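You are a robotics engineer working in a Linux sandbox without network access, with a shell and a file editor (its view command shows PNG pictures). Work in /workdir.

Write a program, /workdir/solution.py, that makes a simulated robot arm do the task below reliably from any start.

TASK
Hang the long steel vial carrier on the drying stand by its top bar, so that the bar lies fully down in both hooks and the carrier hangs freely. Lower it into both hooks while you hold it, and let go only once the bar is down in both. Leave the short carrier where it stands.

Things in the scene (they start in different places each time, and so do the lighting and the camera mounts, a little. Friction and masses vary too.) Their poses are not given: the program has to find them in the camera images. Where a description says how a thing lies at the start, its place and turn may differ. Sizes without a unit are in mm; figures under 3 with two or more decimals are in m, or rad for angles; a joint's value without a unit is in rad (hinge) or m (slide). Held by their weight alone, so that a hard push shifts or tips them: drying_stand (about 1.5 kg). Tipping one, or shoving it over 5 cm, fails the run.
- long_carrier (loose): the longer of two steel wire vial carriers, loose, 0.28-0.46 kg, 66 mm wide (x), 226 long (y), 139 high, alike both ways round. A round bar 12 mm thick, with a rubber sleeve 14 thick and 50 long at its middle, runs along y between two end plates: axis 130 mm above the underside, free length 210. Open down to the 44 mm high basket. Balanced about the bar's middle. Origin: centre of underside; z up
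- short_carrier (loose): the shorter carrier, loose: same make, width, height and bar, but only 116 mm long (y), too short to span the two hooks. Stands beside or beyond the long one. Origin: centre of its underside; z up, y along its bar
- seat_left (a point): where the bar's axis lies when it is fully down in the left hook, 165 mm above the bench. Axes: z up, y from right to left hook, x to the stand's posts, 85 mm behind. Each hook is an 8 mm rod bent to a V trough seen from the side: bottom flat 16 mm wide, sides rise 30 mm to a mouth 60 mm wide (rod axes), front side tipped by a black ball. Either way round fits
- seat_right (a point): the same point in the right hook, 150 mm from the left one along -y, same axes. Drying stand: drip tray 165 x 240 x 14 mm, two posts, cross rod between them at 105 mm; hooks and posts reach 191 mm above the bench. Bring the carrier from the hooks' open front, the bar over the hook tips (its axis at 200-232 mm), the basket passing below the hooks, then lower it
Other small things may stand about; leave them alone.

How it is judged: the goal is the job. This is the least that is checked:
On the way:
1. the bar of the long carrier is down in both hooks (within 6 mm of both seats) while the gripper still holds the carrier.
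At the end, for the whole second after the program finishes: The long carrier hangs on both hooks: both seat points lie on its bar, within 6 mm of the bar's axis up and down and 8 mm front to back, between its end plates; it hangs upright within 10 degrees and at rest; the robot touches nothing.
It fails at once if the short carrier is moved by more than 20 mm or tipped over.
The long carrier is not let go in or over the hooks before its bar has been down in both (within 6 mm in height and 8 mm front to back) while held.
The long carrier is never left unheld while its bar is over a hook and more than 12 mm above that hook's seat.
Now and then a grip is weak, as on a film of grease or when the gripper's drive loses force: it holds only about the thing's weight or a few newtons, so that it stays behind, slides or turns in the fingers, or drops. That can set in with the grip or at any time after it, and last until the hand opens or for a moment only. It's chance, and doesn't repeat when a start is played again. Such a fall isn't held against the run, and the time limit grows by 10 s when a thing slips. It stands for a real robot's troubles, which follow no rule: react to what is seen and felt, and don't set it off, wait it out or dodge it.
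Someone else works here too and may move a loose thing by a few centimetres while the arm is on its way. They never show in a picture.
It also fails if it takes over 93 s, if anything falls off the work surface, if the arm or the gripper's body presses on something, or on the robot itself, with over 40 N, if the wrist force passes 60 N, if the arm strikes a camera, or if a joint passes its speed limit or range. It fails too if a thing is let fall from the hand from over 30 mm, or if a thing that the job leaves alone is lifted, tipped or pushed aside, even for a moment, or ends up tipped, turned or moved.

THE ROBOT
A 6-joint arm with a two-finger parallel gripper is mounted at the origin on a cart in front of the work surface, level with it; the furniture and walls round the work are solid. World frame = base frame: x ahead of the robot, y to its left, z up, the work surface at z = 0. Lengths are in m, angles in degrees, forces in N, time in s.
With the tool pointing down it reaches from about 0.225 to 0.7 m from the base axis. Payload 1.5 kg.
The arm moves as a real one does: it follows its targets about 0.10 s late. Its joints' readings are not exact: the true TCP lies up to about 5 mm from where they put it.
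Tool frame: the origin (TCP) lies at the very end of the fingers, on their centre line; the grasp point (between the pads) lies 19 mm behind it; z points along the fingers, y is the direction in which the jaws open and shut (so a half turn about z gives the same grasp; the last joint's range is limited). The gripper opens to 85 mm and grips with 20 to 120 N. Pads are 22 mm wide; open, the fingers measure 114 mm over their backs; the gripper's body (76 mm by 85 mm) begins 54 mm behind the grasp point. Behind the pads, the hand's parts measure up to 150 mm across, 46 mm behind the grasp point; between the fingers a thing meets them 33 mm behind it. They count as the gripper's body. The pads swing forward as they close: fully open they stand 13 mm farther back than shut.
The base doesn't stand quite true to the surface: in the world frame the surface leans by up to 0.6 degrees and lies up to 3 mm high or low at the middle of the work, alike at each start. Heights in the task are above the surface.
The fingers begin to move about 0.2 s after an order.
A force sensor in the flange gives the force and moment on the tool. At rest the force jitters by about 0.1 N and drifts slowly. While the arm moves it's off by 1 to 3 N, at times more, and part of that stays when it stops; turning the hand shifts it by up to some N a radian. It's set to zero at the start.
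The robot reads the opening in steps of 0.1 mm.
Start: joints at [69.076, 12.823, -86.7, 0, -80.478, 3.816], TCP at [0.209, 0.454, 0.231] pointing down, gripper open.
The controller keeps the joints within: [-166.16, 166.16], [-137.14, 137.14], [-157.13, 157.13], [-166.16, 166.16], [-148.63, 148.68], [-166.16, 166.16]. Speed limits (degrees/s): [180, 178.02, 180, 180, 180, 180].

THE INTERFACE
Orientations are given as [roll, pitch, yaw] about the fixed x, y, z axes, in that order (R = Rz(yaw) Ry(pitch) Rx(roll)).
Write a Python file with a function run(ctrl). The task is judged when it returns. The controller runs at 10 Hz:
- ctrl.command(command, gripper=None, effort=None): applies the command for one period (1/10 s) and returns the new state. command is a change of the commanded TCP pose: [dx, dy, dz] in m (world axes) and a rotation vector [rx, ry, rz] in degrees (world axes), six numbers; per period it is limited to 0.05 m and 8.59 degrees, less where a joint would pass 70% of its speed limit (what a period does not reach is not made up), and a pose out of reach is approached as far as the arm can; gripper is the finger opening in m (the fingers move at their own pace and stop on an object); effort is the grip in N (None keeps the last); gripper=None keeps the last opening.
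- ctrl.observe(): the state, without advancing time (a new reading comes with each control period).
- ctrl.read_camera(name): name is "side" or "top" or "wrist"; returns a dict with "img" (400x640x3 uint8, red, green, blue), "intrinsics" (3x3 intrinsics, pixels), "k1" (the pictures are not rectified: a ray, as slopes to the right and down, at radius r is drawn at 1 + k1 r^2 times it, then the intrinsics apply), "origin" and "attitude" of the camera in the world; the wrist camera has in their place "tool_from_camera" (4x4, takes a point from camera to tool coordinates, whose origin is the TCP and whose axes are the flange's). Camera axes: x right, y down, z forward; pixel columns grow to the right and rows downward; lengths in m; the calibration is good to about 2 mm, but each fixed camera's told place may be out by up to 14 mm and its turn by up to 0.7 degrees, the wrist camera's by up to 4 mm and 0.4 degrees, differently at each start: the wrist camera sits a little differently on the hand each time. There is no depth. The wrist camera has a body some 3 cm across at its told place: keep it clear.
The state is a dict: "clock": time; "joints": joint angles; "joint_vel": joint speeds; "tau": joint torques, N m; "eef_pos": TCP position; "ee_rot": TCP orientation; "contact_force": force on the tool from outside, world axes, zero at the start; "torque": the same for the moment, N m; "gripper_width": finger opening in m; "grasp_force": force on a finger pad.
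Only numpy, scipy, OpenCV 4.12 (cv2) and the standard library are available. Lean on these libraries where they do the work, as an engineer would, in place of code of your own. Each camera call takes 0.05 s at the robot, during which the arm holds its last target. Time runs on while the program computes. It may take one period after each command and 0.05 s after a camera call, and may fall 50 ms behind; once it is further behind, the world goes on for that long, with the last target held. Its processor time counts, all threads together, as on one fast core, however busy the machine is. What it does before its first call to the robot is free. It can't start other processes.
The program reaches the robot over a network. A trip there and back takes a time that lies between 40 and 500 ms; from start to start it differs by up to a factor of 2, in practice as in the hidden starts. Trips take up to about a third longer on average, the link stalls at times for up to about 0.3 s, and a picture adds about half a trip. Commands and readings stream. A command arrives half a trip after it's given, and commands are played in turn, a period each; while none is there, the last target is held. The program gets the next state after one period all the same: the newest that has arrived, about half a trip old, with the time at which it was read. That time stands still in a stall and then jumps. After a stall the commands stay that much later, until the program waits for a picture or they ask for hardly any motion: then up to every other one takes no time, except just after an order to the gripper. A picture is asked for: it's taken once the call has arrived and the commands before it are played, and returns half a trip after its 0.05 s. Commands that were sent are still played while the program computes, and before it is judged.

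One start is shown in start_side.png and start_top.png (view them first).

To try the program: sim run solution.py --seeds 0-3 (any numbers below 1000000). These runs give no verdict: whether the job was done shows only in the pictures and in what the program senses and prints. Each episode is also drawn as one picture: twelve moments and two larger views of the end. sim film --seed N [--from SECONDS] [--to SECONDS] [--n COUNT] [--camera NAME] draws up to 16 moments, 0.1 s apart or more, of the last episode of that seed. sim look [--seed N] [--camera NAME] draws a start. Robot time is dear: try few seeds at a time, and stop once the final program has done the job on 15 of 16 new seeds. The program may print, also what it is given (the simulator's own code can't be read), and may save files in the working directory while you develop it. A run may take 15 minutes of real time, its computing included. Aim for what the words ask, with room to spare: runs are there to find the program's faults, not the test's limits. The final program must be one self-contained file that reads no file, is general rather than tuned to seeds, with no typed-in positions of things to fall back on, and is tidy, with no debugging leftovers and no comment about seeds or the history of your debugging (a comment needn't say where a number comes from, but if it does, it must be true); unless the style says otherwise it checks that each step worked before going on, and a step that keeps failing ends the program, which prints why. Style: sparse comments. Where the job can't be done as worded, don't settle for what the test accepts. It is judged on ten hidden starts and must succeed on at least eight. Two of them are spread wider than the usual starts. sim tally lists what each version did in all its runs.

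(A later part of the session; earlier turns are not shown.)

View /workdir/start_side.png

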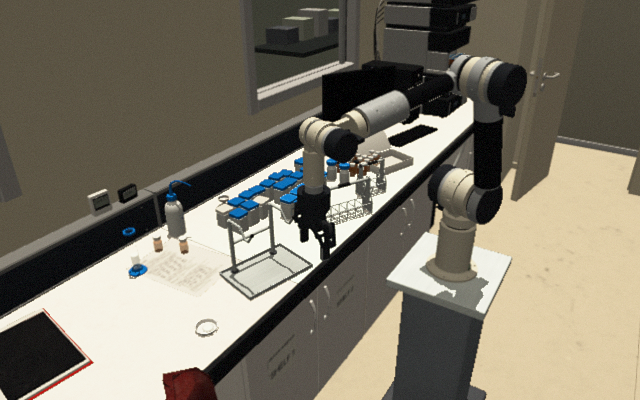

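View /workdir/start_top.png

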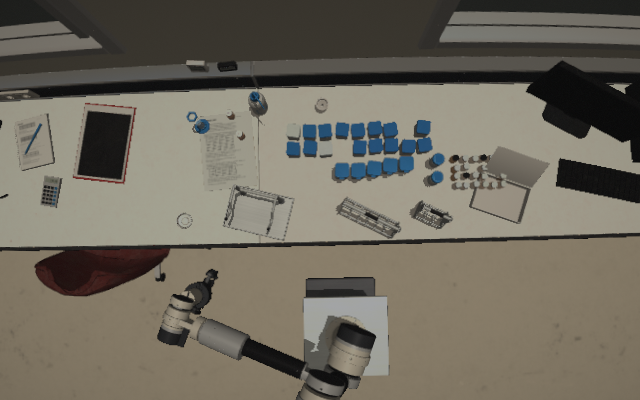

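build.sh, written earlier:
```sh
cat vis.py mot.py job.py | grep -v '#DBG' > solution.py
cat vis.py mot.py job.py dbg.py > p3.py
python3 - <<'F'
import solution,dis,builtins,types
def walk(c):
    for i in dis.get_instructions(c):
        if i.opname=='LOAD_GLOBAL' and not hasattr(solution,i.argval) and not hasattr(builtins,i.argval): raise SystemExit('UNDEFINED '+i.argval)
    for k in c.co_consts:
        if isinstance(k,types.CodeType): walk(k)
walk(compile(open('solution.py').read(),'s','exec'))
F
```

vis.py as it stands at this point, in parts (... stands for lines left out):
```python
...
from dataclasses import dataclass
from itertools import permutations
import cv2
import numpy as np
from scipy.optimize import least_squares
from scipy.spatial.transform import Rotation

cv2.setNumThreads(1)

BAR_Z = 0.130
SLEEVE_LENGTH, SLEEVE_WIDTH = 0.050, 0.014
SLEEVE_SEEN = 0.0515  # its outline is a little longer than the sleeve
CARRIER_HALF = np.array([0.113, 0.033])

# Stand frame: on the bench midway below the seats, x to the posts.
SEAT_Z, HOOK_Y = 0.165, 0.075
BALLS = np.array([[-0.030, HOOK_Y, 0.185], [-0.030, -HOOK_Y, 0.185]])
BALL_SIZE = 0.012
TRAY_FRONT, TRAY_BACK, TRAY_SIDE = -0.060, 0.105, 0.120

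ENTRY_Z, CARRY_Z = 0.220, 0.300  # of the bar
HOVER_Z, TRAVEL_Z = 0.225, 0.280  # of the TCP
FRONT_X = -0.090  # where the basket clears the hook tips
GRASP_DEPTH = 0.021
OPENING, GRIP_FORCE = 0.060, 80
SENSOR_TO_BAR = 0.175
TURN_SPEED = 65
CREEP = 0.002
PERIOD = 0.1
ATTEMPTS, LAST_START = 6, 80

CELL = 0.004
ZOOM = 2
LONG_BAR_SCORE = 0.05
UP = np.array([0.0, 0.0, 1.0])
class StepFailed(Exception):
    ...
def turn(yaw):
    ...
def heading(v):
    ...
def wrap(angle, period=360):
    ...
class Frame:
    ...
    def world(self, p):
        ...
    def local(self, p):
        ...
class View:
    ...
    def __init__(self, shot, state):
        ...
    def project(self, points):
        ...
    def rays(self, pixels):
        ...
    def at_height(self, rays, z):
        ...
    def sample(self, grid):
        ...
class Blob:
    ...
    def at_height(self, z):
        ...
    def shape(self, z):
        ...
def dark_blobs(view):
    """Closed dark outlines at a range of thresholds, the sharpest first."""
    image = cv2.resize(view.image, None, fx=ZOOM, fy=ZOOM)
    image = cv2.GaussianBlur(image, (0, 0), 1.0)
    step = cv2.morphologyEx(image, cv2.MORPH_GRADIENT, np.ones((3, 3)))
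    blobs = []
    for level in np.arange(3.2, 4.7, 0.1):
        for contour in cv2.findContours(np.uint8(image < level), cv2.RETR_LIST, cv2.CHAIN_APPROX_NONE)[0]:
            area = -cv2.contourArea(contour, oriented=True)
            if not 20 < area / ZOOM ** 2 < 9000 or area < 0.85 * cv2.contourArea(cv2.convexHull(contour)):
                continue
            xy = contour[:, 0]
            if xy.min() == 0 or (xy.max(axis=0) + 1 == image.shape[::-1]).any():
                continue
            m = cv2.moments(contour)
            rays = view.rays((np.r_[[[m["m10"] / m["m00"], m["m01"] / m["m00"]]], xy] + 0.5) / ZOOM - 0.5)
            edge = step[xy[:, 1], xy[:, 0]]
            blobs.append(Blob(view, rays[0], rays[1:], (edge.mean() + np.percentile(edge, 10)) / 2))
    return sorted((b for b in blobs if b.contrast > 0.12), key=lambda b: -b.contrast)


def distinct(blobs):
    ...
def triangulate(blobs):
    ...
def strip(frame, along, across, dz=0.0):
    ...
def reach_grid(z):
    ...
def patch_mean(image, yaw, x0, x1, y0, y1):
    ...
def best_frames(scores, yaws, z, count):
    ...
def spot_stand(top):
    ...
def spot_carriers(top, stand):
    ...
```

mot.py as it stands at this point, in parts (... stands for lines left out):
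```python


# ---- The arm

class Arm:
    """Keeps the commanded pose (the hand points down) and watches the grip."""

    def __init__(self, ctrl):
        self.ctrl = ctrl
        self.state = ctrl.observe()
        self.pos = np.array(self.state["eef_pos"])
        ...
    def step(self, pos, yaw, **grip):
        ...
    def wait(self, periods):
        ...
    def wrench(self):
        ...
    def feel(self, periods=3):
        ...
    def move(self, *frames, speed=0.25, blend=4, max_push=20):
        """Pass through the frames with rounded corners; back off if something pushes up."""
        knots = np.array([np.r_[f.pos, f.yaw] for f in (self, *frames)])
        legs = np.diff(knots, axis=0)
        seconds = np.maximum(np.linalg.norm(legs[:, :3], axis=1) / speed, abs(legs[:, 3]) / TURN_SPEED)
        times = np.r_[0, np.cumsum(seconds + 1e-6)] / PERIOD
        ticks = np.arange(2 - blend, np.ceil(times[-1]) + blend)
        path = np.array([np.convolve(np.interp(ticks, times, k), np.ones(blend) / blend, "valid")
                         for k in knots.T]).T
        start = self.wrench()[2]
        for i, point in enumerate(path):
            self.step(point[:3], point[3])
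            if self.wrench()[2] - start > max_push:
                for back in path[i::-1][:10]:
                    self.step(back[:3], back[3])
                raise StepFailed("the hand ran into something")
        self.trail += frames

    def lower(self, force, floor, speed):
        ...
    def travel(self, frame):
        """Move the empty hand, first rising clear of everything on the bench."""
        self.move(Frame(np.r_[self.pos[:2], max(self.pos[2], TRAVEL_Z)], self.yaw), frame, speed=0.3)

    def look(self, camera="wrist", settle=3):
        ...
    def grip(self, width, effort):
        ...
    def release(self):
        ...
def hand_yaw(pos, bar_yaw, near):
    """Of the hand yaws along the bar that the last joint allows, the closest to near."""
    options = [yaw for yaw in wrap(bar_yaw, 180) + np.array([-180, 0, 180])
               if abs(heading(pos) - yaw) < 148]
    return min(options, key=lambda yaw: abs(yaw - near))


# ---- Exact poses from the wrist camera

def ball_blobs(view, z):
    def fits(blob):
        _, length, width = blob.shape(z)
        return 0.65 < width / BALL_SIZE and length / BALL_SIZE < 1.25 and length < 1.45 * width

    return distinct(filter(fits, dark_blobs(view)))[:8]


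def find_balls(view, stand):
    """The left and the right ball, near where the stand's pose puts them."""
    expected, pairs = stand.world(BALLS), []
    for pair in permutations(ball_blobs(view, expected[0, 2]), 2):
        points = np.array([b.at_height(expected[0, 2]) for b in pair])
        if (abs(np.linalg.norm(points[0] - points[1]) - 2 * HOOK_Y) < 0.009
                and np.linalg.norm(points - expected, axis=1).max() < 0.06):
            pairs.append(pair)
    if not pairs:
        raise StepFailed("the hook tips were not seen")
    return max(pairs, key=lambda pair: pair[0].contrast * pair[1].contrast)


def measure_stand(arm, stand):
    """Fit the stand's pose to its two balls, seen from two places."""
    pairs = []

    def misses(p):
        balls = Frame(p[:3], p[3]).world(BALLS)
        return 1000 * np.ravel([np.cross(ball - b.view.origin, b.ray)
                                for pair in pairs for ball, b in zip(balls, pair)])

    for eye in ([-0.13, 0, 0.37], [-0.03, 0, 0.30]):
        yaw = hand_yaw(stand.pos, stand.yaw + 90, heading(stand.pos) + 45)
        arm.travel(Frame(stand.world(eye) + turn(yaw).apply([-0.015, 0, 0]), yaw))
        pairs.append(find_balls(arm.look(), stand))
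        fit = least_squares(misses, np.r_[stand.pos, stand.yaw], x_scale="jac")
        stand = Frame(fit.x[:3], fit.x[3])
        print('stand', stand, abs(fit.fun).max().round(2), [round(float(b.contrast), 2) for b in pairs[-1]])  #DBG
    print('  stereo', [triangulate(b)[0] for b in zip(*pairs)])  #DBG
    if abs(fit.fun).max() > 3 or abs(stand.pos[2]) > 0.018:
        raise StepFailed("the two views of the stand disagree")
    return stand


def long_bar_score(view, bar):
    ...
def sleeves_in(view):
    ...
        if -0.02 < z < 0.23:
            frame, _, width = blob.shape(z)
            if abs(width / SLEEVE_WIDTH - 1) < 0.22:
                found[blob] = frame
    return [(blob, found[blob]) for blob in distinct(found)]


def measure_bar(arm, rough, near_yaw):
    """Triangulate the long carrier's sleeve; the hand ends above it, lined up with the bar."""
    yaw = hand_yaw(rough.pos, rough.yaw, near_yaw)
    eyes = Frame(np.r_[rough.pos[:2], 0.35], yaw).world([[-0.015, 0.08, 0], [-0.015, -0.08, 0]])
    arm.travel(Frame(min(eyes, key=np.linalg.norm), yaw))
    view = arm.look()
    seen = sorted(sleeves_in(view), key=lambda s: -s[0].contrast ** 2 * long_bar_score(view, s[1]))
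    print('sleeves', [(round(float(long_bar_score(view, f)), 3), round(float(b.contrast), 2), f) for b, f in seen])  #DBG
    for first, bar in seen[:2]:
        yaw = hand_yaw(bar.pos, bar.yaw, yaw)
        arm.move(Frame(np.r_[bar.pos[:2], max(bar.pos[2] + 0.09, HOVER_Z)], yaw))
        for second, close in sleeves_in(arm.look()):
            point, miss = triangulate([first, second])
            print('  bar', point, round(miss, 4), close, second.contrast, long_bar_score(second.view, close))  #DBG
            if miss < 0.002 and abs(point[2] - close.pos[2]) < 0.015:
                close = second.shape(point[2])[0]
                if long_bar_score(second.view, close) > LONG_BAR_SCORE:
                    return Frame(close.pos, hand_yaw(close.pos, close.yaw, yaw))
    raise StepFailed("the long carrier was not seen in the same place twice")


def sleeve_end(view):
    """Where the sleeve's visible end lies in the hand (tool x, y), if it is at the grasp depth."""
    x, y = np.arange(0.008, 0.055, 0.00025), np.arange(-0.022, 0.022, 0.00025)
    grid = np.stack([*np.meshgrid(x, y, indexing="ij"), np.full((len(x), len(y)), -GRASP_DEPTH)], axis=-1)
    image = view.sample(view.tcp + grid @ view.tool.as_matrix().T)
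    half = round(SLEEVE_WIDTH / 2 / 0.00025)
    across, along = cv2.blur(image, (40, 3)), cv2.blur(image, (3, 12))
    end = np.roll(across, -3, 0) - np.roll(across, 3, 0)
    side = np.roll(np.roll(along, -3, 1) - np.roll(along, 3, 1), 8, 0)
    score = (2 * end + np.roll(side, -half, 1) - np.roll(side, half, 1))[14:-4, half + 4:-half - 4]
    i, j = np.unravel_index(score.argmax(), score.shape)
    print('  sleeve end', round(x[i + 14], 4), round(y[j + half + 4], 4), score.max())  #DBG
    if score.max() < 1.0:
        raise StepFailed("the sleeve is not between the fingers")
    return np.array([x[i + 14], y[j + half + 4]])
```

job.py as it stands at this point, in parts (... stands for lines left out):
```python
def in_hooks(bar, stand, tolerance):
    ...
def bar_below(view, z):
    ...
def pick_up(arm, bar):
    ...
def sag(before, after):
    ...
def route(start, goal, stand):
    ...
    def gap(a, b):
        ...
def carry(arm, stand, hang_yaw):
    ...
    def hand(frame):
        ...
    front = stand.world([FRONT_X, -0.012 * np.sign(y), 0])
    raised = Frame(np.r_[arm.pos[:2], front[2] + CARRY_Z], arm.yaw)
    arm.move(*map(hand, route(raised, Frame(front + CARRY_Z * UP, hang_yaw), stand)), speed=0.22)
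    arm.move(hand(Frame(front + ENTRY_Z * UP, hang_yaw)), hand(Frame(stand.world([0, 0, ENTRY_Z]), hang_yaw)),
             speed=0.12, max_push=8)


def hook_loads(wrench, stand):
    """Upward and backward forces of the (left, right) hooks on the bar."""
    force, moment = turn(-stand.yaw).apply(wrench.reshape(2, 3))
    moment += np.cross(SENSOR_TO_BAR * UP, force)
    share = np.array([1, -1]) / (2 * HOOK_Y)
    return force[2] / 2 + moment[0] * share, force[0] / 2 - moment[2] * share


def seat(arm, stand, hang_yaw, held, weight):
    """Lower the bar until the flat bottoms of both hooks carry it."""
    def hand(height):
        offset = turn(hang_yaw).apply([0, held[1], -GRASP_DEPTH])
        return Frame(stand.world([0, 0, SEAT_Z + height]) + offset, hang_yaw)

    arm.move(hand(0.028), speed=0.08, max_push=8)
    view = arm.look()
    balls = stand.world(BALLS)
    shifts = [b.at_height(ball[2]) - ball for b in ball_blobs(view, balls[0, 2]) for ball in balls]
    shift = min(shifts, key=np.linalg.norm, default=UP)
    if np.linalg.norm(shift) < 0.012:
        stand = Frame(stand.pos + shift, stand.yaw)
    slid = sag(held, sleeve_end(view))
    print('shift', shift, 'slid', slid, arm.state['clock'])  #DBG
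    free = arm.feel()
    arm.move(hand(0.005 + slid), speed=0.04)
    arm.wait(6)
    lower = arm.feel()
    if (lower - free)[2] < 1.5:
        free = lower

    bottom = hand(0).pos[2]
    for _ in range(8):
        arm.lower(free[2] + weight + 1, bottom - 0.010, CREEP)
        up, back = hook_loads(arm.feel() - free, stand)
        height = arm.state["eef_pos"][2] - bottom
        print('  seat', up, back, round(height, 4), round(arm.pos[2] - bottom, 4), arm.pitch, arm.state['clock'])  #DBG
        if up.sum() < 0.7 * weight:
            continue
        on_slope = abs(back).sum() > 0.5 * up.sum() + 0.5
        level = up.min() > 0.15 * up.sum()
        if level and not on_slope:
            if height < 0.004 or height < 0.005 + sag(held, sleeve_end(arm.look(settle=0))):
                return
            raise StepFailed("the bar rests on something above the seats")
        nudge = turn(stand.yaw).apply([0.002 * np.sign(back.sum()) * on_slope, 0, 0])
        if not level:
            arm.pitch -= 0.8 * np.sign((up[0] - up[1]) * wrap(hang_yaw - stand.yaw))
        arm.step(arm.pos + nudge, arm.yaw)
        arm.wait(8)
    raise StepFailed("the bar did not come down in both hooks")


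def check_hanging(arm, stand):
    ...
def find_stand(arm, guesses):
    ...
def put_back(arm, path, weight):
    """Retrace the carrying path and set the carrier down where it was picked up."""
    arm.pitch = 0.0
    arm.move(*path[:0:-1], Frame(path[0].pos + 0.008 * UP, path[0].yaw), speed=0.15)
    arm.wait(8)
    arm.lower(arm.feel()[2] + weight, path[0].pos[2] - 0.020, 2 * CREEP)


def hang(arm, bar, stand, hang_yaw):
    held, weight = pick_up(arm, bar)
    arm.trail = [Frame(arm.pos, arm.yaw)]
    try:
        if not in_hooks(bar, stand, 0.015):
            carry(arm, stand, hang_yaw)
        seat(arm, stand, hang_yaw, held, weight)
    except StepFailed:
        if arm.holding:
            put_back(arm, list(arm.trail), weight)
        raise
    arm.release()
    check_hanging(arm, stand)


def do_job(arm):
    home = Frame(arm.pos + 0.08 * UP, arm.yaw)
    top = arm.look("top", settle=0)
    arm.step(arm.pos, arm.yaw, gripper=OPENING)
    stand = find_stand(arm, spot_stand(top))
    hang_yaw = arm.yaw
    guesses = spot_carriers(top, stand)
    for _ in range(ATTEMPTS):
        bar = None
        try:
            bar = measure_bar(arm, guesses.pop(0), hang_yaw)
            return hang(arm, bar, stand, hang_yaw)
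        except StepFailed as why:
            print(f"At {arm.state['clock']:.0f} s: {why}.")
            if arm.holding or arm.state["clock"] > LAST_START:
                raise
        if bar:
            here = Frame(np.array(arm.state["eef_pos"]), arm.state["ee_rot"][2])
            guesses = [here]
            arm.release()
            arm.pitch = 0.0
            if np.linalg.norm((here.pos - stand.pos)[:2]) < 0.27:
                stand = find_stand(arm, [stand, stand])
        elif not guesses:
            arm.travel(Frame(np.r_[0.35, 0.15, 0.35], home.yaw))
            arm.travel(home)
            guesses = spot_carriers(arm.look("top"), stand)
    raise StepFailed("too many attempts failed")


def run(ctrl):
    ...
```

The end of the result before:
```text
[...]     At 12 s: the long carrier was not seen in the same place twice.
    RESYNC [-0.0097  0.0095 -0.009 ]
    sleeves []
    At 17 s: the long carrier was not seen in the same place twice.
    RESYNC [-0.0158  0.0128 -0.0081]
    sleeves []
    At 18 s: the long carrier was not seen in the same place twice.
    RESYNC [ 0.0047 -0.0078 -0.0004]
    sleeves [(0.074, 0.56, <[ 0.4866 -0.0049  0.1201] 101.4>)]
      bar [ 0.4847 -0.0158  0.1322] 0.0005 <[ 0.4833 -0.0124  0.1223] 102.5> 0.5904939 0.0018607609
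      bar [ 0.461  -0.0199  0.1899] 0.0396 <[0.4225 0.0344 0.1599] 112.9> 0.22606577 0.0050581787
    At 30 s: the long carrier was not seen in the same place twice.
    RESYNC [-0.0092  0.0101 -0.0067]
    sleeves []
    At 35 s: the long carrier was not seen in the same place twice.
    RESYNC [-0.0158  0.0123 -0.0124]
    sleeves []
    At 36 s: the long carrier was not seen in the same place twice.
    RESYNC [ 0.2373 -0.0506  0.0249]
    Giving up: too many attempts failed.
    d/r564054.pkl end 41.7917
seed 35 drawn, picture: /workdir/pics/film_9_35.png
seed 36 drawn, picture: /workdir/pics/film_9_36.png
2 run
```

```bash
cd /workdir; f=$(sim film --seed 35 --camera wrist --from 18.4 --to 22.9 --n 16 | grep -o '/workdir[^ ]*png'); cp $f m.png; python3 -c "
from p3 import *
import pickle
for f,a,b in (('r794722',17,22.5),('r564054',35.5,42)):
 D,L=pickle.load(open(f'd/{f}.pkl','rb'));z=D[0]['s']['eef_pos']
 for c,k,s in L:
  z=z+c[:3]
  if a<s['clock']<b: print('%.2f'%s['clock'],z,s['eef_pos'],s['ee_rot'].round(1),s['contact_force'].round(1),s['joints'].round())
v=View(D[3],D[3]['s'])
for b in dark_blobs(v):
  f,l,w=b.shape(.125)
  if np.linalg.norm(f.pos[:2]-[.47,-.21])<.05: print(b.contrast,f,l,w)
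cv2.imwrite('m2.png',cv2.resize(D[3]['img'][90:210,180:330,::-1],None,fx=6,fy=6,interpolation=0));print(D[3]['img'][120:180:6,240:265].max(2))"
```

View /workdir/m.png

View /workdir/m2.png

```text
17.04 [ 0.4752 -0.0719  0.1202] [ 0.4752 -0.0714  0.1205] [-180.    -0.1   56.9] [-0.4  0.1 -3.6] [  -5.   15. -100.    0.  -65.  -62.]
17.15 [ 0.4752 -0.0719  0.1202] [ 0.4753 -0.0714  0.1208] [180.   -0.1  56.9] [-0.1  0.2 -3.6] [  -5.   15. -100.    0.  -65.  -62.]
17.27 [ 0.4752 -0.0719  0.1257] [ 0.4753 -0.0714  0.1208] [180.   -0.1  56.9] [-0.2  0.1 -3.9] [  -5.   15. -100.    0.  -65.  -62.]
17.33 [ 0.4752 -0.0719  0.1367] [ 0.4753 -0.0714  0.1208] [180.   -0.1  56.9] [-0.4 -0.  -3.7] [  -5.   15. -100.    0.  -65.  -62.]
17.43 [ 0.4752 -0.0719  0.1532] [ 0.4753 -0.0714  0.1208] [180.   -0.1  56.9] [-0.5  0.1 -4. ] [  -5.   15. -100.    0.  -65.  -62.]
17.57 [ 0.4752 -0.0719  0.1752] [ 0.475  -0.0714  0.1217] [-179.9   -0.1   56.9] [-0.1 -0.5 -5.1] [  -5.   15. -100.    0.  -65.  -62.]
17.62 [ 0.4752 -0.0719  0.1972] [ 0.4748 -0.0714  0.1243] [-179.9   -0.1   56.9] [ 0.2 -0.1 -5.3] [ -5.  15. -99.   0. -66. -62.]
17.76 [ 0.4752 -0.0719  0.2192] [ 0.475  -0.0714  0.1381] [-179.9   -0.1   56.9] [-1.  -0.1 -4.5] [ -5.  14. -98.   0. -68. -62.]
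17.83 [ 0.4749 -0.0713  0.2405] [ 0.4751 -0.0714  0.1501] [-179.9   -0.1   56.9] [-0.7  0.  -4.2] [ -5.  13. -98.   0. -69. -62.]
17.94 [ 0.472  -0.066   0.2564] [ 0.4753 -0.0714  0.1725] [-180.    -0.1   56.9] [-0.7  0.7 -3.7] [ -5.  12. -96.   0. -72. -62.]
18.06 [ 0.4664 -0.0558  0.2668] [ 0.4757 -0.0714  0.1987] [180.   -0.1  56.9] [-0.5 -0.4 -4.3] [ -5.  11. -94.   0. -76. -62.]
18.18 [ 0.4583 -0.0407  0.2717] [ 0.4756 -0.0714  0.2243] [179.9  -0.2  56.9] [ 0.4  0.3 -4. ] [ -5.  10. -91.   0. -79. -62.]
18.27 [ 0.4478 -0.0214  0.2717] [ 0.4748 -0.0712  0.2445] [179.9  -0.2  57. ] [ 0.5 -0.6 -3. ] [ -5.   9. -89.   0. -82. -62.]
18.38 [ 0.4373 -0.0021  0.2717] [ 0.4715 -0.0663  0.2595] [179.9  -0.2  57.7] [ 0.5 -1.2 -2.7] [ -4.   8. -88.   0. -83. -62.]
18.43 [0.4268 0.0173 0.2717] [ 0.4684 -0.0604  0.2658] [179.9  -0.2  58.5] [ 0.7 -0.7 -5.1] [ -3.   7. -88.   0. -84. -62.]
18.52 [0.4163 0.0366 0.2717] [ 0.4645 -0.0484  0.2738] [179.6  -0.4  60.3] [ 1.4 -1.6 -2.1] [ -2.   6. -88.   0. -85. -62.]
18.62 [0.4058 0.0559 0.2717] [ 0.4552 -0.0303  0.2762] [179.5  -0.4  62.9] [-0.5  1.3 -3.7] [  0.   4. -90.   0. -85. -63.]
18.71 [0.3953 0.0753 0.2717] [ 0.4472 -0.0169  0.2758] [179.7  -0.3  64.8] [ 0.4 -1.3 -2.9] [  2.   3. -91.   0. -85. -63.]
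18.84 [0.3848 0.0946 0.2717] [0.4335 0.0076 0.2751] [179.8  -0.2  68.3] [ 0.1 -0.8 -2.9] [  5.   1. -94.   0. -85. -63.]
18.96 [0.3769 0.1145 0.2717] [0.4212 0.0303 0.2754] [179.8  -0.2  71.6] [ 1.3 -0.4 -2.6] [  9.  -1. -95.   0. -85. -63.]
19.07 [0.3721 0.1351 0.2717] [0.41   0.0514 0.2755] [179.7  -0.3  74.7] [ 0.2  1.2 -3.6] [ 12.  -2. -97.   0. -85. -63.]
19.18 [0.3704 0.1562 0.2717] [0.3989 0.0725 0.2755] [179.7  -0.3  77.9] [-0.4 -0.4 -3.8] [ 15.  -4. -98.   0. -85. -63.]
19.23 [0.3716 0.1781 0.2717] [0.3938 0.0823 0.2755] [179.7  -0.3  79.3] [ 0.4  0.5 -3.6] [ 16.  -4. -99.   0. -85. -63.]
19.30 [0.3733 0.2    0.2717] [0.3866 0.097  0.2756] [179.6  -0.3  81.2] [ 0.2 -0.  -3.4] [ 19.  -5. -99.   0. -85. -62.]
19.47 [0.375  0.222  0.2717] [0.3744 0.1302 0.2758] [179.6  -0.3  84.4] [ 0.6 -0.9 -3.4] [  24.   -5. -100.    0.  -85.  -60.]
19.57 [0.3767 0.2439 0.2717] [0.3695 0.15   0.2751] [179.8  -0.3  85.3] [ 0.3 -0.4 -3.6] [ 27.  -5. -99.   0. -85. -59.]
19.68 [0.3784 0.2658 0.2717] [0.3697 0.1732 0.2756] [179.8  -0.3  85.7] [ 0.6 -0.1 -3.7] [ 30.  -3. -98.   0. -85. -56.]
19.75 [0.38   0.2878 0.2717] [0.3709 0.1896 0.2756] [179.8  -0.3  85.7] [ 0.9 -0.3 -3.4] [ 32.  -2. -96.   0. -85. -54.]
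19.84 [0.3817 0.3097 0.2717] [0.3725 0.2096 0.2756] [179.9  -0.3  85.7] [ 1.1  0.2 -4.1] [ 34.   0. -95.   0. -85. -52.]
19.96 [0.383  0.3269 0.2717] [0.3748 0.2353 0.2757] [179.8  -0.3  85.7] [ 0.7 -0.4 -3.2] [ 36.   2. -92.   0. -85. -49.]
20.06 [0.3839 0.3386 0.2717] [0.3771 0.2576 0.2759] [179.7  -0.4  85.7] [ 0.8  0.9 -3.5] [ 38.   5. -90.   0. -85. -47.]
20.16 [0.3844 0.3448 0.2717] [0.3788 0.2794 0.276 ] [179.8  -0.4  85.7] [ 0.2  0.3 -2.2] [ 40.   7. -87.   0. -85. -45.]
20.25 [0.3845 0.3455 0.2717] [0.3804 0.2995 0.2762] [179.8  -0.4  85.8] [ 0.6 -0.2 -3.4] [ 42.   9. -85.   0. -86. -44.]
20.38 [0.3845 0.3455 0.2687] [0.3822 0.3229 0.276 ] [179.8  -0.4  85.8] [ 1.4  1.4 -3.6] [ 44.  12. -82.   0. -86. -42.]
20.45 [0.3845 0.3455 0.2627] [0.3829 0.3329 0.2758] [179.8  -0.4  85.8] [ 0.9  0.9 -4.3] [ 45.  13. -81.   0. -86. -41.]
20.57 [0.3845 0.3455 0.2537] [0.3838 0.3427 0.2748] [179.9  -0.3  85.8] [ 0.1  1.  -3.5] [ 45.  14. -79.   0. -86. -40.]
20.65 [0.3845 0.3455 0.2417] [0.3841 0.3451 0.2737] [180.   -0.2  85.7] [ 0.6  0.4 -3.8] [ 46.  15. -79.   0. -86. -40.]
20.75 [0.3845 0.3455 0.2297] [0.384  0.3452 0.2725] [-180.    -0.1   85.7] [ 0.9 -0.2 -3.4] [ 46.  15. -79.   0. -86. -40.]
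20.82 [0.3845 0.3455 0.2177] [0.3848 0.3457 0.2711] [179.9  -0.2  85.7] [ 1.2  0.3 -2.3] [ 46.  15. -79.   0. -86. -40.]
20.94 [0.3854 0.3453 0.2067] [0.3853 0.346  0.2614] [179.9  -0.2  85.7] [ 0.2 -0.1 -3.3] [ 46.  15. -80.   0. -85. -40.]
21.07 [0.3894 0.3445 0.1987] [0.3848 0.3456 0.2459] [180.   -0.1  85.7] [ 0.4 -0.1 -3.6] [ 46.  15. -82.   0. -83. -40.]
21.14 [0.3962 0.343  0.1937] [0.3847 0.3454 0.2363] [-180.    -0.    85.6] [ 0.7 -0.1 -3.8] [ 46.  15. -83.   0. -82. -40.]
21.24 [0.406  0.341  0.1917] [0.3846 0.3454 0.2264] [-180.    -0.    85.7] [ 0.4 -0.3 -3.1] [ 46.  16. -84.   0. -80. -40.]
21.36 [0.4177 0.3385 0.1917] [0.3849 0.346  0.2137] [180.   -0.1  85.7] [ 1.1 -0.1 -2.5] [ 46.  16. -85.   0. -79. -40.]
21.43 [0.4295 0.336  0.1917] [0.3852 0.3462 0.2066] [-180.    -0.    85.7] [ 0.8 -0.1 -3.4] [ 46.  16. -86.   0. -78. -40.]
21.57 [0.4412 0.3335 0.1917] [0.3909 0.3451 0.1951] [-179.9    0.1   86. ] [ 0.1  1.3 -2.2] [ 45.  17. -86.   0. -77. -41.]
21.68 [0.4529 0.331  0.1917] [0.3984 0.3411 0.1897] [-179.7    0.3   85.9] [ 0.  -0.3 -4.4] [ 44.  18. -85.   0. -77. -42.]
21.77 [0.4624 0.329  0.1917] [0.4106 0.3399 0.1901] [-179.9    0.1   85.8] [-0.2  0.5 -3.2] [ 43.  19. -84.   0. -77. -43.]
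21.85 [0.469  0.3276 0.1917] [0.4229 0.3391 0.1914] [179.8  -0.3  85.7] [ 0.9  0.7 -2.6] [ 42.  20. -83.   0. -77. -43.]
21.95 [0.4726 0.3268 0.1917] [0.4345 0.336  0.1919] [179.9  -0.2  85.6] [-2.4  0.3 -3.3] [ 41.  22. -81.   0. -77. -44.]
22.06 [0.4733 0.3267 0.1917] [0.4465 0.3324 0.1915] [-180.    -0.    85.7] [-1.5 -0.7 -3.5] [ 40.  23. -79.   0. -78. -46.]
22.15 [0.4733 0.3267 0.1897] [0.4571 0.3307 0.1919] [179.9  -0.1  85.6] [-0.9 -0.3 -3.5] [ 39.  24. -78.   0. -78. -46.]
22.27 [0.4732 0.3267 0.1857] [0.4671 0.3284 0.1919] [180.   -0.1  85.6] [-0.5  0.1 -3.5] [ 38.  25. -76.   0. -78. -47.]
22.37 [0.4732 0.3267 0.1797] [0.4713 0.3273 0.1919] [180.   -0.1  85.6] [-0.1 -0.3 -3.1] [ 38.  26. -75.   0. -79. -48.]
22.47 [0.4731 0.3267 0.173 ] [0.4732 0.3269 0.192 ] [180.   -0.1  85.6] [-1.5 -0.1 -3.8] [ 38.  26. -75.   0. -79. -48.]
35.52 [ 0.59   -0.456   0.3742] [ 0.5045 -0.4585  0.34  ] [180.    0.1 103.7] [ 0.9 -0.2 -0.6] [ -39.   60.   -0.   -0. -120. -143.]
35.66 [ 0.59   -0.456   0.3742] [ 0.521  -0.4399  0.339 ] [-180.    0.  100.] [ 1.   1.2 -0.5] [ -37.   60.   -0.   -0. -120. -137.]
36.53 [ 0.5876 -0.4489  0.3744] [ 0.5444 -0.4188  0.3376] [179.5   0.6  96. ] [0.9 0.7 0.3] [ -35.   61.   -0.   -0. -119. -131.]
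36.60 [ 0.5827 -0.4347  0.3747] [ 0.5445 -0.4188  0.3376] [179.5   0.6  96. ] [0.8 0.7 0.2] [ -35.   61.   -0.   -0. -119. -131.]
36.68 [ 0.5754 -0.4135  0.3751] [ 0.5445 -0.4188  0.3376] [179.5   0.6  96. ] [1.4 1.  0.2] [ -35.   61.   -0.   -0. -119. -131.]
36.83 [ 0.5658 -0.3851  0.3758] [ 0.5446 -0.4188  0.3376] [179.5   0.6  96. ] [1.  0.5 0. ] [ -35.   61.   -0.   -0. -119. -131.]
36.88 [ 0.5561 -0.3567  0.3764] [ 0.5446 -0.4188  0.3376] [179.5   0.6  96. ] [1.  0.7 0.3] [ -35.   61.   -0.   -0. -119. -131.]
36.98 [ 0.5464 -0.3283  0.377 ] [ 0.5445 -0.4171  0.34  ] [179.4   0.7  95.7] [ 1.4 -0.3 -0. ] [ -35.   62.    3.   -0. -120. -130.]
37.14 [ 0.5367 -0.2999  0.3776] [ 0.539  -0.4003  0.3425] [179.5   0.5  94.6] [ 2.2 -0.3 -0.3] [ -34.   70.   19.   -0. -128. -128.]
37.24 [ 0.527  -0.2715  0.3782] [ 0.5325 -0.3799  0.3401] [179.6   0.4  93.5] [ 1.8 -1.1 -0.2] [ -33.   76.   30.   -0. -134. -126.]
37.34 [ 0.5173 -0.2431  0.3789] [ 0.5234 -0.3526  0.3399] [179.6   0.4  92.1] [ 0.9  0.7 -0.8] [ -31.   80.   40.   -0. -139. -123.]
37.40 [ 0.5076 -0.2148  0.3795] [ 0.5179 -0.3358  0.3401] [179.6   0.4  91.2] [ 1.1  0.4 -0.9] [ -30.   82.   44.   -0. -142. -121.]
37.50 [ 0.4979 -0.1864  0.3801] [ 0.5084 -0.3071  0.3407] [179.5   0.3  89.7] [-0.7  0.3 -0.6] [ -28.   85.   51.   -0. -146. -118.]
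37.62 [ 0.4883 -0.158   0.3807] [ 0.5109 -0.2793  0.3415] [179.3   0.5  87.9] [-0.2  0.5 -0. ] [ -25.   86.   55.   -0. -148. -113.]
37.73 [ 0.4786 -0.1296  0.3813] [ 0.5199 -0.2601  0.3417] [179.5   0.6  86.3] [ 1.1  0.  -0. ] [ -23.   86.   55.   -1. -148. -110.]
37.83 [ 0.4689 -0.1012  0.382 ] [ 0.5289 -0.2402  0.3426] [179.4   0.8  84.8] [ 0.9 -0.7  0.1] [ -21.   86.   55.   -1. -148. -107.]
37.86 [ 0.4592 -0.0728  0.3826] [ 0.5318 -0.2332  0.3433] [179.4   0.9  84.3] [ 0.2 -0.3 -0.6] [ -20.   86.   55.   -1. -148. -105.]
37.93 [ 0.4495 -0.0444  0.3832] [ 0.538  -0.2173  0.3452] [179.2   1.   83.1] [ 0.4 -0.2 -0.4] [ -18.   86.   55.   -2. -148. -103.]
38.12 [ 0.4398 -0.0161  0.3838] [ 0.5518 -0.1758  0.3502] [178.7   1.4  80.3] [ 0.9  0.2 -0.2] [ -14.   85.   55.   -2. -148.  -96.]
38.19 [0.4301 0.0123 0.3844] [ 0.5568 -0.1579  0.3518] [178.6   1.5  79.2] [0.8 0.4 0.5] [ -12.   85.   55.   -3. -148.  -93.]
38.27 [0.4204 0.0407 0.385 ] [ 0.5611 -0.1407  0.3533] [178.5   1.6  78.1] [ 1.1 -0.  -0.6] [ -10.   85.   54.   -3. -148.  -91.]
38.38 [0.4107 0.0691 0.3857] [ 0.5665 -0.1146  0.3556] [178.4   1.7  76.6] [ 0.6 -0.4 -0.1] [  -7.   85.   54.   -4. -148.  -87.]
38.48 [0.4034 0.0907 0.3861] [ 0.5705 -0.0901  0.3575] [178.2   1.8  75. ] [-0.  -0.1 -0.8] [  -5.   84.   54.   -4. -148.  -83.]
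38.64 [0.3984 0.1052 0.3864] [ 0.575  -0.0468  0.3608] [178.    1.9  72.6] [-0.4  0.4  0.9] [  -0.   84.   53.   -5. -148.  -77.]
38.69 [0.3959 0.1126 0.3866] [ 0.5757 -0.0328  0.3618] [178.    1.9  71.9] [-0.  -0.4 -0.6] [   1.   84.   53.   -5. -148.  -75.]
38.75 [0.3958 0.1129 0.3866] [ 0.5762 -0.0163  0.3629] [177.9   1.9  71. ] [ 0.2 -0.9 -0.5] [   3.   83.   53.   -5. -148.  -72.]
38.85 [0.3927 0.1197 0.3857] [0.576  0.0124 0.3647] [177.8   2.   69.5] [-0.   0.2 -0. ] [   6.   83.   52.   -5. -148.  -68.]
39.05 [0.3864 0.1332 0.384 ] [0.5719 0.0656 0.3678] [177.6   2.   66.9] [-1.   0.8 -0. ] [  11.   82.   52.   -6. -148.  -60.]
39.15 [0.377  0.1535 0.3814] [0.5695 0.0828 0.3687] [177.6   2.   66.1] [-0.3  1.   0.2] [  13.   82.   51.   -6. -148.  -58.]
39.20 [0.3645 0.1805 0.3779] [0.5686 0.0884 0.3689] [177.6   2.   65.8] [-0.3  1.2  0.1] [  14.   82.   51.   -6. -148.  -57.]
39.30 [0.3519 0.2075 0.3744] [0.5667 0.0939 0.3697] [177.8   2.1  65.5] [-0.6  0.4  0.4] [  14.   82.   51.   -6. -148.  -56.]
39.42 [0.3394 0.2346 0.3709] [0.5654 0.0965 0.3706] [177.8   2.2  65.1] [ 0.3 -0.3  0.2] [  15.   82.   51.   -6. -148.  -56.]
39.52 [0.3269 0.2616 0.3674] [0.5634 0.1059 0.3706] [177.8   2.2  65. ] [ 0.9 -0.8 -0. ] [  16.   82.   51.   -6. -148.  -54.]
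39.56 [0.3143 0.2886 0.3639] [0.562  0.1123 0.3706] [177.8   2.2  65. ] [ 0.3 -0.5 -0.9] [  16.   82.   51.   -6. -148.  -54.]
39.56 [0.3018 0.3157 0.3604] [0.562  0.1123 0.3706] [177.8   2.2  65. ] [ 0.3 -0.5 -0.9] [  16.   82.   51.   -6. -148.  -54.]
39.83 [0.2893 0.3427 0.3569] [0.5442 0.1815 0.3662] [177.7   2.2  65.2] [-0.1  0.1 -0.4] [  23.   82.   51.   -6. -149.  -47.]
39.93 [0.2767 0.3697 0.3534] [0.5345 0.2097 0.363 ] [177.6   2.2  65.3] [-0.5  2.3 -0.4] [  26.   83.   51.   -6. -149.  -44.]
40.04 [0.2666 0.3916 0.3506] [0.5294 0.2231 0.361 ] [177.6   2.2  65.5] [ 0.7 -0.8  0. ] [  28.   83.   51.   -6. -149.  -43.]
40.14 [0.2596 0.4068 0.3486] [0.5237 0.2366 0.359 ] [177.6   2.2  64.9] [-0.1 -1.5 -0.2] [  29.   83.   52.   -6. -149.  -41.]
40.26 [0.2557 0.4152 0.3475] [0.5096 0.267  0.3548] [177.6   2.3  64.9] [-0.1  0.5 -1.1] [  33.   84.   52.   -6. -149.  -38.]
40.35 [0.2549 0.4168 0.3473] [0.4966 0.2912 0.3521] [177.6   2.4  64.8] [-0.  -0.1 -0.7] [  35.   84.   52.   -6. -149.  -35.]
40.44 [0.2549 0.4168 0.3473] [0.4845 0.3152 0.3502] [177.5   2.3  64.7] [ 0.5 -0.3 -0.5] [  38.   84.   52.   -6. -148.  -32.]
40.53 [0.2549 0.4168 0.3473] [0.4733 0.34   0.3466] [177.5   2.3  64.8] [-0.6  0.4  1.2] [  41.   84.   51.   -6. -147.  -29.]
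40.63 [0.2549 0.4168 0.3473] [0.4621 0.3647 0.3413] [177.6   2.5  64.9] [-1.1  0.4 -1.1] [  43.   84.   50.   -6. -147.  -27.]
[[196 196 196 196 193 196 194 194 206 239 232 205 222 196 163 186 194 179 153 197 196 204 225 238 238]
 [198 195 193 176 163 178 183 191 188 221 227 183 220 216 186 203 192 191 140 159 196 193 215 238 238]
 [155 139 143 145 142 138 143 141 154 186 185 192 217 225 179 144 149 130 112 143 181 193 211 232 239]
 [146 157 195 197 193 193 196 195 192 192 193 188 196 224 194 142 115 115 116 150 187 195 218 237 239]
 [229 194 195 197 198 197 196 194 196 194 213 224 209 221 216 183 189 197 182 137 171 194 194 218 239]
 [235 222 198 198 196 198 198 199 198 188 181 217 226 218 220 185 173 190 175 131 164 194 195 197 221]
 [229 202 197 197 195 195 195 194 196 197 196 200 203 204 220 192 181 198 195 172 146 176 193 194 219]
 [136 137 139 140 139 148 144 145 150 150 159 176 164 171 222 217 148  78  66  92 135 178 193 196 222]
 [227 232 220 193 195 197 195 197 197 197 196 215 236 223 215 219 191 184 198 186 151 166 196 197 223]
 [231 235 224 195 197 195 196 193 197 199 196 219 236 223 200 219 192 182 196 194 173 174 197 198 222]]
```

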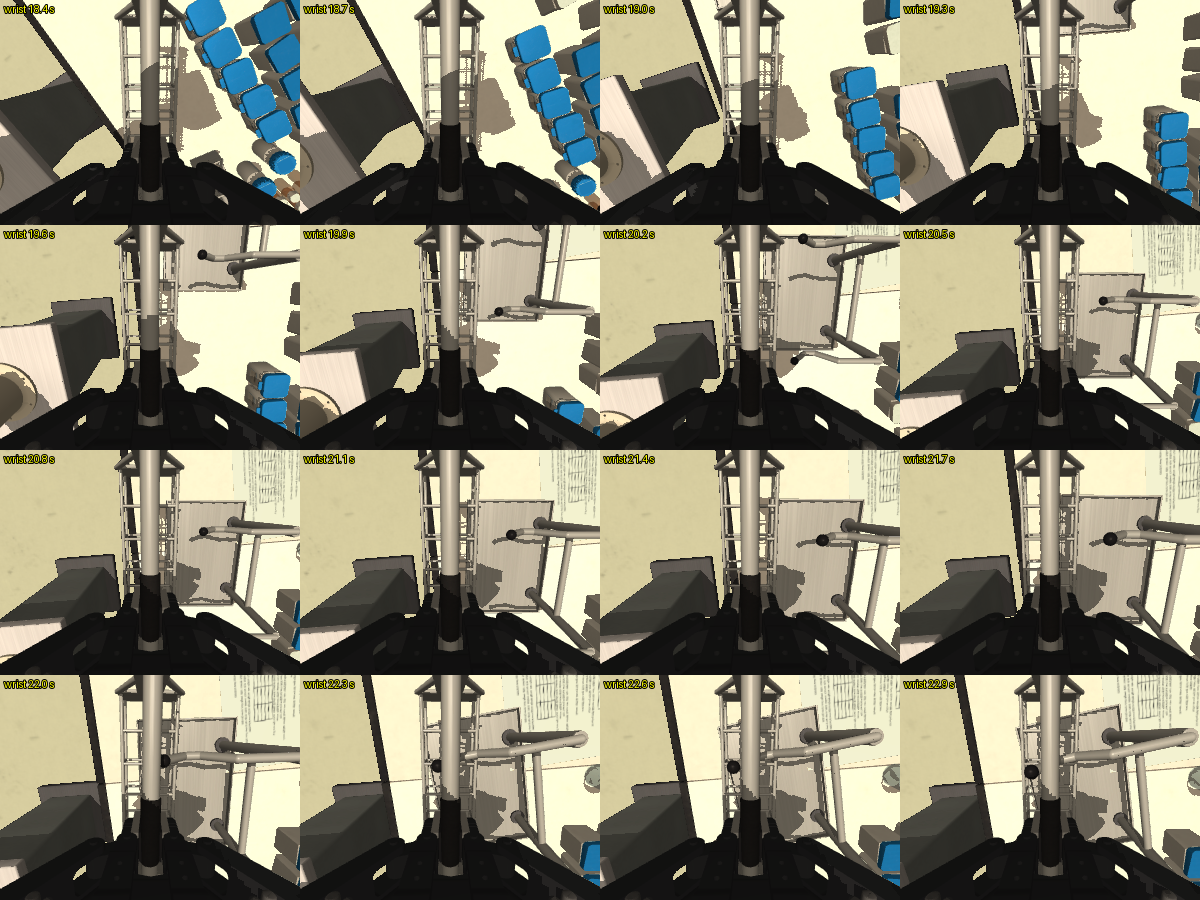

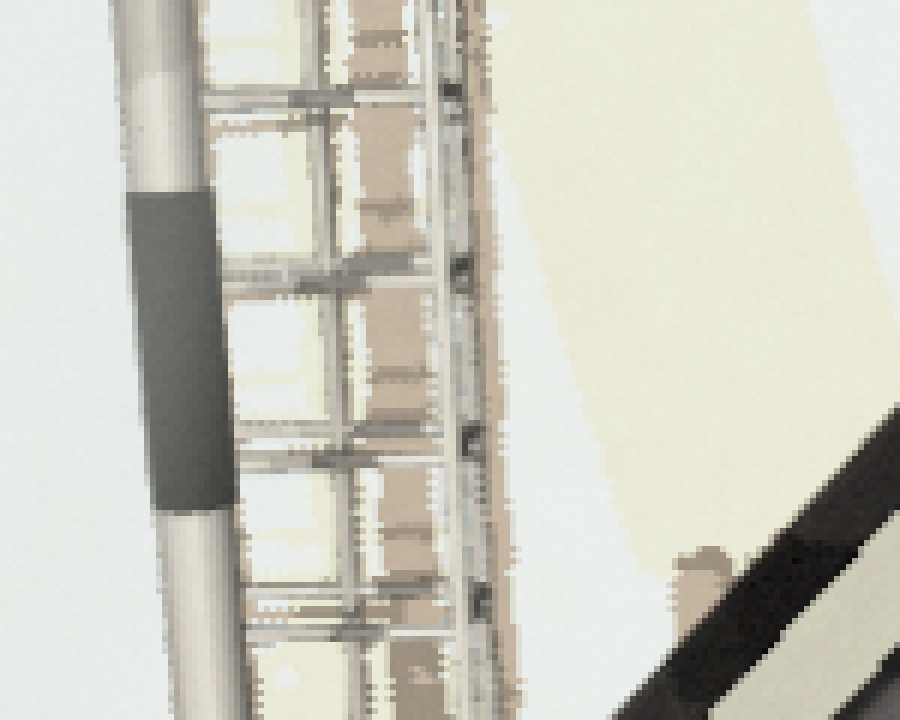

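```bash
cd /workdir; python3 - <<'E'
def cut(s,a,b,new):
    i=s.index(a);j=s.index(b,i);return s[:i]+new+s[j:]
s=open('vis.py').read()
s=s.replace('np.arange(3.2, 4.7, 0.1)','np.arange(3.2, 5.25, 0.11)').replace('0.220, 0.300','0.220, 0.340')
s=s.replace('CARRIER_HALF = np.array([0.113, 0.033])','CARRIER_LENGTH = 0.226').replace('TURN_SPEED =','REACH, REACH_CENTRE_Z = 0.768, -0.042  # the sphere in which the elbow stays bent\nTURN_SPEED =')
open('vis.py','w').write(s)

s=open('mot.py').read()
s=s.replace('class Arm:','''def within_reach(pos):
    radius = np.sqrt(REACH ** 2 - (pos[2] - REACH_CENTRE_Z) ** 2)
    return np.r_[pos[:2] * min(1, radius / np.hypot(*pos[:2])), pos[2]]


class Arm:''').replace('np.r_[f.pos, f.yaw] for f','np.r_[within_reach(f.pos), f.yaw] for f')
s=cut(s,'def find_balls','def measure_stand','''def find_balls(arm, stand, eyes):
    """The left and the right ball, from the first viewpoint (stand frame) that shows both."""
    expected = stand.world(BALLS)
    yaw = hang_yaw(stand)
    for eye in eyes:
        arm.travel(Frame(stand.world(eye) + turn(yaw).apply([-0.015, 0, 0]), yaw))
        pairs = []
        for pair in permutations(ball_blobs(arm.look(), expected[0, 2]), 2):
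            points = np.array([b.at_height(expected[0, 2]) for b in pair])
            if (abs(np.linalg.norm(points[0] - points[1]) - 2 * HOOK_Y) < 0.009
                    and np.linalg.norm(points - expected, axis=1).max() < 0.07):
                pairs.append(pair)
        print('  pairs', [[round(float(b.contrast), 2) for b in p] for p in pairs])  #DBG
        if pairs:
            return max(pairs, key=lambda pair: pair[0].contrast * pair[1].contrast)
    raise StepFailed("the hook tips were not seen")


''')
s=s.replace('return 0.65 < width','return blob.contrast > 0.4 and 0.65 < width')
s=s.replace('return blob.contrast > 0.4 and 0.65 < width / BALL_SIZE and length / BALL_SIZE < 1.25 and length < 1.45 * width','return blob.contrast > 0.4 and width > 0.65 * BALL_SIZE and length < min(1.25 * BALL_SIZE, 1.45 * width)')
s=cut(s,'    for eye in ([-0.13','        fit = least','''    for eyes in ([[-0.16, 0, 0.37], [-0.14, 0, 0.42]], [[-0.05, 0, 0.30], [-0.08, 0, 0.34]]):
        pairs.append(find_balls(arm, stand, eyes))
''')
s=s.replace('''

# ---- Exact''','''

def hang_yaw(stand):
    return hand_yaw(stand.pos, stand.yaw + 90, stand.yaw + 90)


# ---- Exact''')
s=s.replace('"""Move the empty hand, first rising clear of everything on the bench."""','"""Move, first raising the hand clear of everything on the bench."""')
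s=cut(s,'def measure_bar','def sleeve_end','''def measure_bar(arm, rough, yaw):
    """Triangulate the long carrier's sleeve; the hand ends above it, lined up with the bar."""
    def promise(candidate):
        blob, frame = candidate
        distance = np.linalg.norm((frame.pos - rough.pos)[:2])
        return blob.contrast ** 2 * (long_bar_score(blob.view, frame) + 0.03) / (distance + 0.1)

    for _ in range(3):
        yaw = hand_yaw(rough.pos, rough.yaw, yaw)
        eyes = Frame(np.r_[rough.pos[:2], 0.35], yaw).world([[-0.01, 0.08, 0], [-0.01, -0.08, 0]])
        arm.travel(Frame(min(eyes, key=np.linalg.norm), yaw))
        seen = sleeves_in(arm.look())
        print('sleeves', [(round(float(long_bar_score(b.view, f)), 3), round(float(b.contrast), 2), f) for b, f in seen])  #DBG
        if not seen:
            raise StepFailed("no carrier was seen here")
        first, rough = max(seen, key=promise)
        if abs(wrap(rough.yaw - yaw, 180)) > 14:
            continue
        yaw += wrap(rough.yaw - yaw, 180)
        arm.move(Frame(np.r_[rough.pos[:2], max(rough.pos[2] + 0.09, HOVER_Z)], yaw))
        for second, close in sleeves_in(arm.look()):
            point, miss = triangulate([first, second])
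            print('  bar', point, round(miss, 4), close, second.contrast, long_bar_score(second.view, close))  #DBG
            if miss < 0.002 and abs(point[2] - close.pos[2]) < 0.012:
                bar = second.shape(point[2])[0]
                if long_bar_score(second.view, bar) < LONG_BAR_SCORE:
                    raise StepFailed("this is not the long carrier")
                return Frame(bar.pos, yaw + wrap(bar.yaw - yaw, 180))
    raise StepFailed("the carrier was not seen in the same place twice")


''')
s=s.replace('- yaw) < 148]','- yaw) < 140]')
open('mot.py','w').write(s)

s=open('job.py').read()
s=cut(s,'def route','def hook_loads','''def hand_at(stand, x, z):
    """The hand's frame that puts the bar's middle at (x, 0, z) in the stand's frame."""
    return Frame(stand.world([x, 0, z - GRASP_DEPTH]), hang_yaw(stand))


def stand_in_place(view, stand):
    """Whether the ball in view is where it should be; if so, it refines the stand's place."""
    balls = stand.world(BALLS)
    shifts = [b.at_height(ball[2]) - ball for b in ball_blobs(view, balls[0, 2]) for ball in balls]
    shift = min(shifts, key=np.linalg.norm, default=UP)
    print('  shift', shift)  #DBG
    if np.linalg.norm(shift) > 0.005:
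        return False
    stand.pos = stand.pos + shift
    return True


def carry_to_stand(arm, stand):
    x, y, z = stand.local(arm.pos)
    if FRONT_X < x < 0.03 and abs(y) < HOOK_Y + CARRIER_LENGTH / 2 + 0.01:
        arm.move(Frame(stand.world([FRONT_X, y, z]), arm.yaw), speed=0.08)  # out from under the hooks
    front = hand_at(stand, FRONT_X, CARRY_Z)
    arm.move(Frame(np.r_[arm.pos[:2], front.pos[2]], arm.yaw), front)


def enter_hooks(arm, stand):
    """Bring the bar over the tips into the hooks' mouths, following the stand if it has been moved."""
    for _ in range(3):
        pair = find_balls(arm, stand, [[FRONT_X, 0, CARRY_Z - GRASP_DEPTH], [-0.15, 0, 0.38]])
        left, right = (b.at_height(stand.pos[2] + BALLS[0, 2]) for b in pair)
        stand.yaw = wrap(heading(left - right) - 90)
        stand.pos = (left + right) / 2 - turn(stand.yaw).apply(BALLS.mean(axis=0))
        print('again', stand, np.linalg.norm(left - right), arm.state['clock'])  #DBG
        arm.move(hand_at(stand, FRONT_X, CARRY_Z), hand_at(stand, FRONT_X, ENTRY_Z), speed=0.15, max_push=8)
        if stand_in_place(arm.look(), stand):
            arm.move(hand_at(stand, 0, ENTRY_Z), hand_at(stand, 0, MOUTH_Z), speed=0.12, max_push=8)
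            view = arm.look()
            if stand_in_place(view, stand):
                return view
            arm.move(hand_at(stand, 0, ENTRY_Z), hand_at(stand, FRONT_X, ENTRY_Z), speed=0.08)
        arm.move(hand_at(stand, FRONT_X - 0.03, ENTRY_Z), hand_at(stand, FRONT_X - 0.03, CARRY_Z), speed=0.12)
    raise StepFailed("the stand is not where it was just seen")


''')
s=cut(s,'def seat','    arm.wait(6)\n    lower','''def seat(arm, stand, view, held, weight):
    """Lower the bar until the flat bottoms of both hooks carry it."""
    seated = hand_at(stand, 0, SEAT_Z)
    seated.pos = seated.world([0, held[1], 0])
    slid = sag(held, sleeve_end(view))
    free = arm.feel()
    arm.move(Frame(seated.pos + (0.005 + slid) * UP, seated.yaw), speed=0.04)
''')
s=s.replace('bottom = hand(0).pos[2]','bottom = seated.pos[2]').replace('wrap(hang_yaw - stand.yaw)','wrap(arm.yaw - stand.yaw)')
s=s.replace('''        if not in_hooks(bar, stand, 0.015):
            carry(arm, stand, hang_yaw)
        seat(arm, stand, hang_yaw, held, weight)''','''        if in_hooks(bar, stand, 0.015):
            arm.move(hand_at(stand, 0, MOUTH_Z), speed=0.05)
            view = arm.look()
        else:
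            carry_to_stand(arm, stand)
            view = enter_hooks(arm, stand)
        seat(arm, stand, view, held, weight)''').replace('bar, stand, hang_yaw)','bar, stand)').replace('    hang_yaw = arm.yaw\n','').replace('guesses.pop(0), hang_yaw)','guesses.pop(0), hang_yaw(stand))').replace('            arm.travel(Frame(np.r_[0.35, 0.15, 0.35], home.yaw))\n','')
open('job.py','w').write(s)
E
sed -i 's/^ENTRY_Z, CARRY_Z = /MOUTH_Z, ENTRY_Z, CARRY_Z = 0.193, /' vis.py; grep -n hang_yaw job.py; sh build.sh && sim run p3.py --seeds 35-36
```

```text
55:    return Frame(stand.world([x, 0, z - GRASP_DEPTH]), hang_yaw(stand))
193:            bar = measure_bar(arm, guesses.pop(0), hang_yaw(stand))
seed 35: ran (41.03 s, 1.88 s of it while the program computed)
  peaks (forces smoothed over 0.04 s; joint_speed as a share of its limit): {'wrist_N': 9.13, 'joint_speed': 0.34}; upsets: ['drying_stand was moved 22 mm at 21.9 s']
  printed:
      pairs [[0.84, 0.95]]
    stand <[ 0.4733  0.3268 -0.0069] -4.4> 0.0 [0.84, 0.95]
      pairs [[0.78, 0.92]]
    stand <[ 0.4733  0.327  -0.0065] -4.4> 0.39 [0.78, 0.92]
      stereo [array([0.4495, 0.4042, 0.1773]), array([0.4377, 0.2542, 0.178 ])]
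    sleeves [(0.184, 0.7, <[ 0.476  -0.0706  0.1198] 57.5>)]
      bar [ 0.4756 -0.0695  0.1256] 0.0008 <[ 0.4748 -0.0714  0.1243] 56.8> 0.7303841 0.27762476
      near <[ 0.4751 -0.0721  0.1256] 56.8> 0.0010122601150048896
      sleeve end 0.0248 0.0003 6.4111257
      sleeve end 0.0248 0.0005 6.333506
      sleeve end 0.0248 0.0005 6.4247475
    weight 4.394853058873232 77.8122889995575 0.011855999999999998 16.925
      pairs [[0.81, 0.91]]
    again <[ 0.4738  0.3271 -0.0065] -4.5> 0.1500546632415206 20.95
      shift [ 0.0045 -0.0229  0.    ]
      pairs [[0.81, 0.94]]
    again <[ 0.4772  0.3048 -0.0065] -4.5> 0.15033971675289992 26.0917
      shift [ 0.0012 -0.0005  0.    ]
      shift [-0.0005 -0.      0.    ]
      sleeve end 0.0248 0.0003 5.6415963
      seat [6.3458 5.9943] [-0.8209 -0.7311] 0.0004 -0.0016 0.0 36.6417
    final [-0.0003  0.0008  0.165 ] 0.08410414932508559
    The long carrier hangs in both hooks.
    d/r794722.pkl end 39.5667
seed 36: ran (51.33 s, 1.88 s of it while the program computed)
  peaks (forces smoothed over 0.04 s; joint_speed as a share of its limit): {'wrist_N': 19.2, 'joint_speed': 0.42}
  printed:
      pairs [[0.89, 0.88]]
    stand <[ 0.4624  0.3378 -0.0062] 10.9> 0.0 [0.89, 0.88]
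      pairs [[0.87, 0.97]]
    stand <[ 0.4626  0.3378 -0.006 ] 11.0> 0.31 [0.87, 0.97]
      stereo [array([0.419 , 0.4059, 0.1781]), array([0.4478, 0.2579, 0.1779])]
    sleeves [(0.083, 0.55, <[ 0.4862 -0.0028  0.1184] 101.2>), (0.311, 0.19, <[ 0.473  -0.2191  0.1161] 132.9>)]
      bar [ 0.4721 -0.2242  0.1316] 0.0002 <[ 0.4703 -0.2225  0.1252] 133.1> 0.70655626 0.23833533
      near <[ 0.471  -0.2241  0.1316] -46.9> 0.0006399592836253018
      sleeve end 0.025 0.0008 5.983858
      sleeve end 0.025 0.001 6.2432294
      sleeve end 0.025 0.001 6.304449
    weight 4.862176786073003 77.88795232772827 0.011543999999999999 19.7167
      pairs [[0.94, 0.92]]
    again <[ 0.4622  0.3375 -0.006 ] 10.9> 0.15019818221068384 24.4083
      shift [ 0.0012 -0.0006  0.    ]
      shift [-0.0006 -0.0008  0.    ]
      sleeve end 0.0253 0.0013 6.697917
      seat [7.3701 6.7147] [-1.2044 -1.1939] 0.0051 0.0029 0.0 33.375
      sleeve end 0.025 0.001 6.746886
    At 49 s: the bar rests on something above the seats.
    Giving up: the bar rests on something above the seats.
    d/r564054.pkl end 49.4667
seed 35 drawn, picture: /workdir/pics/film_11_35.png
seed 36 drawn, picture: /workdir/pics/film_11_36.png
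2 run
```

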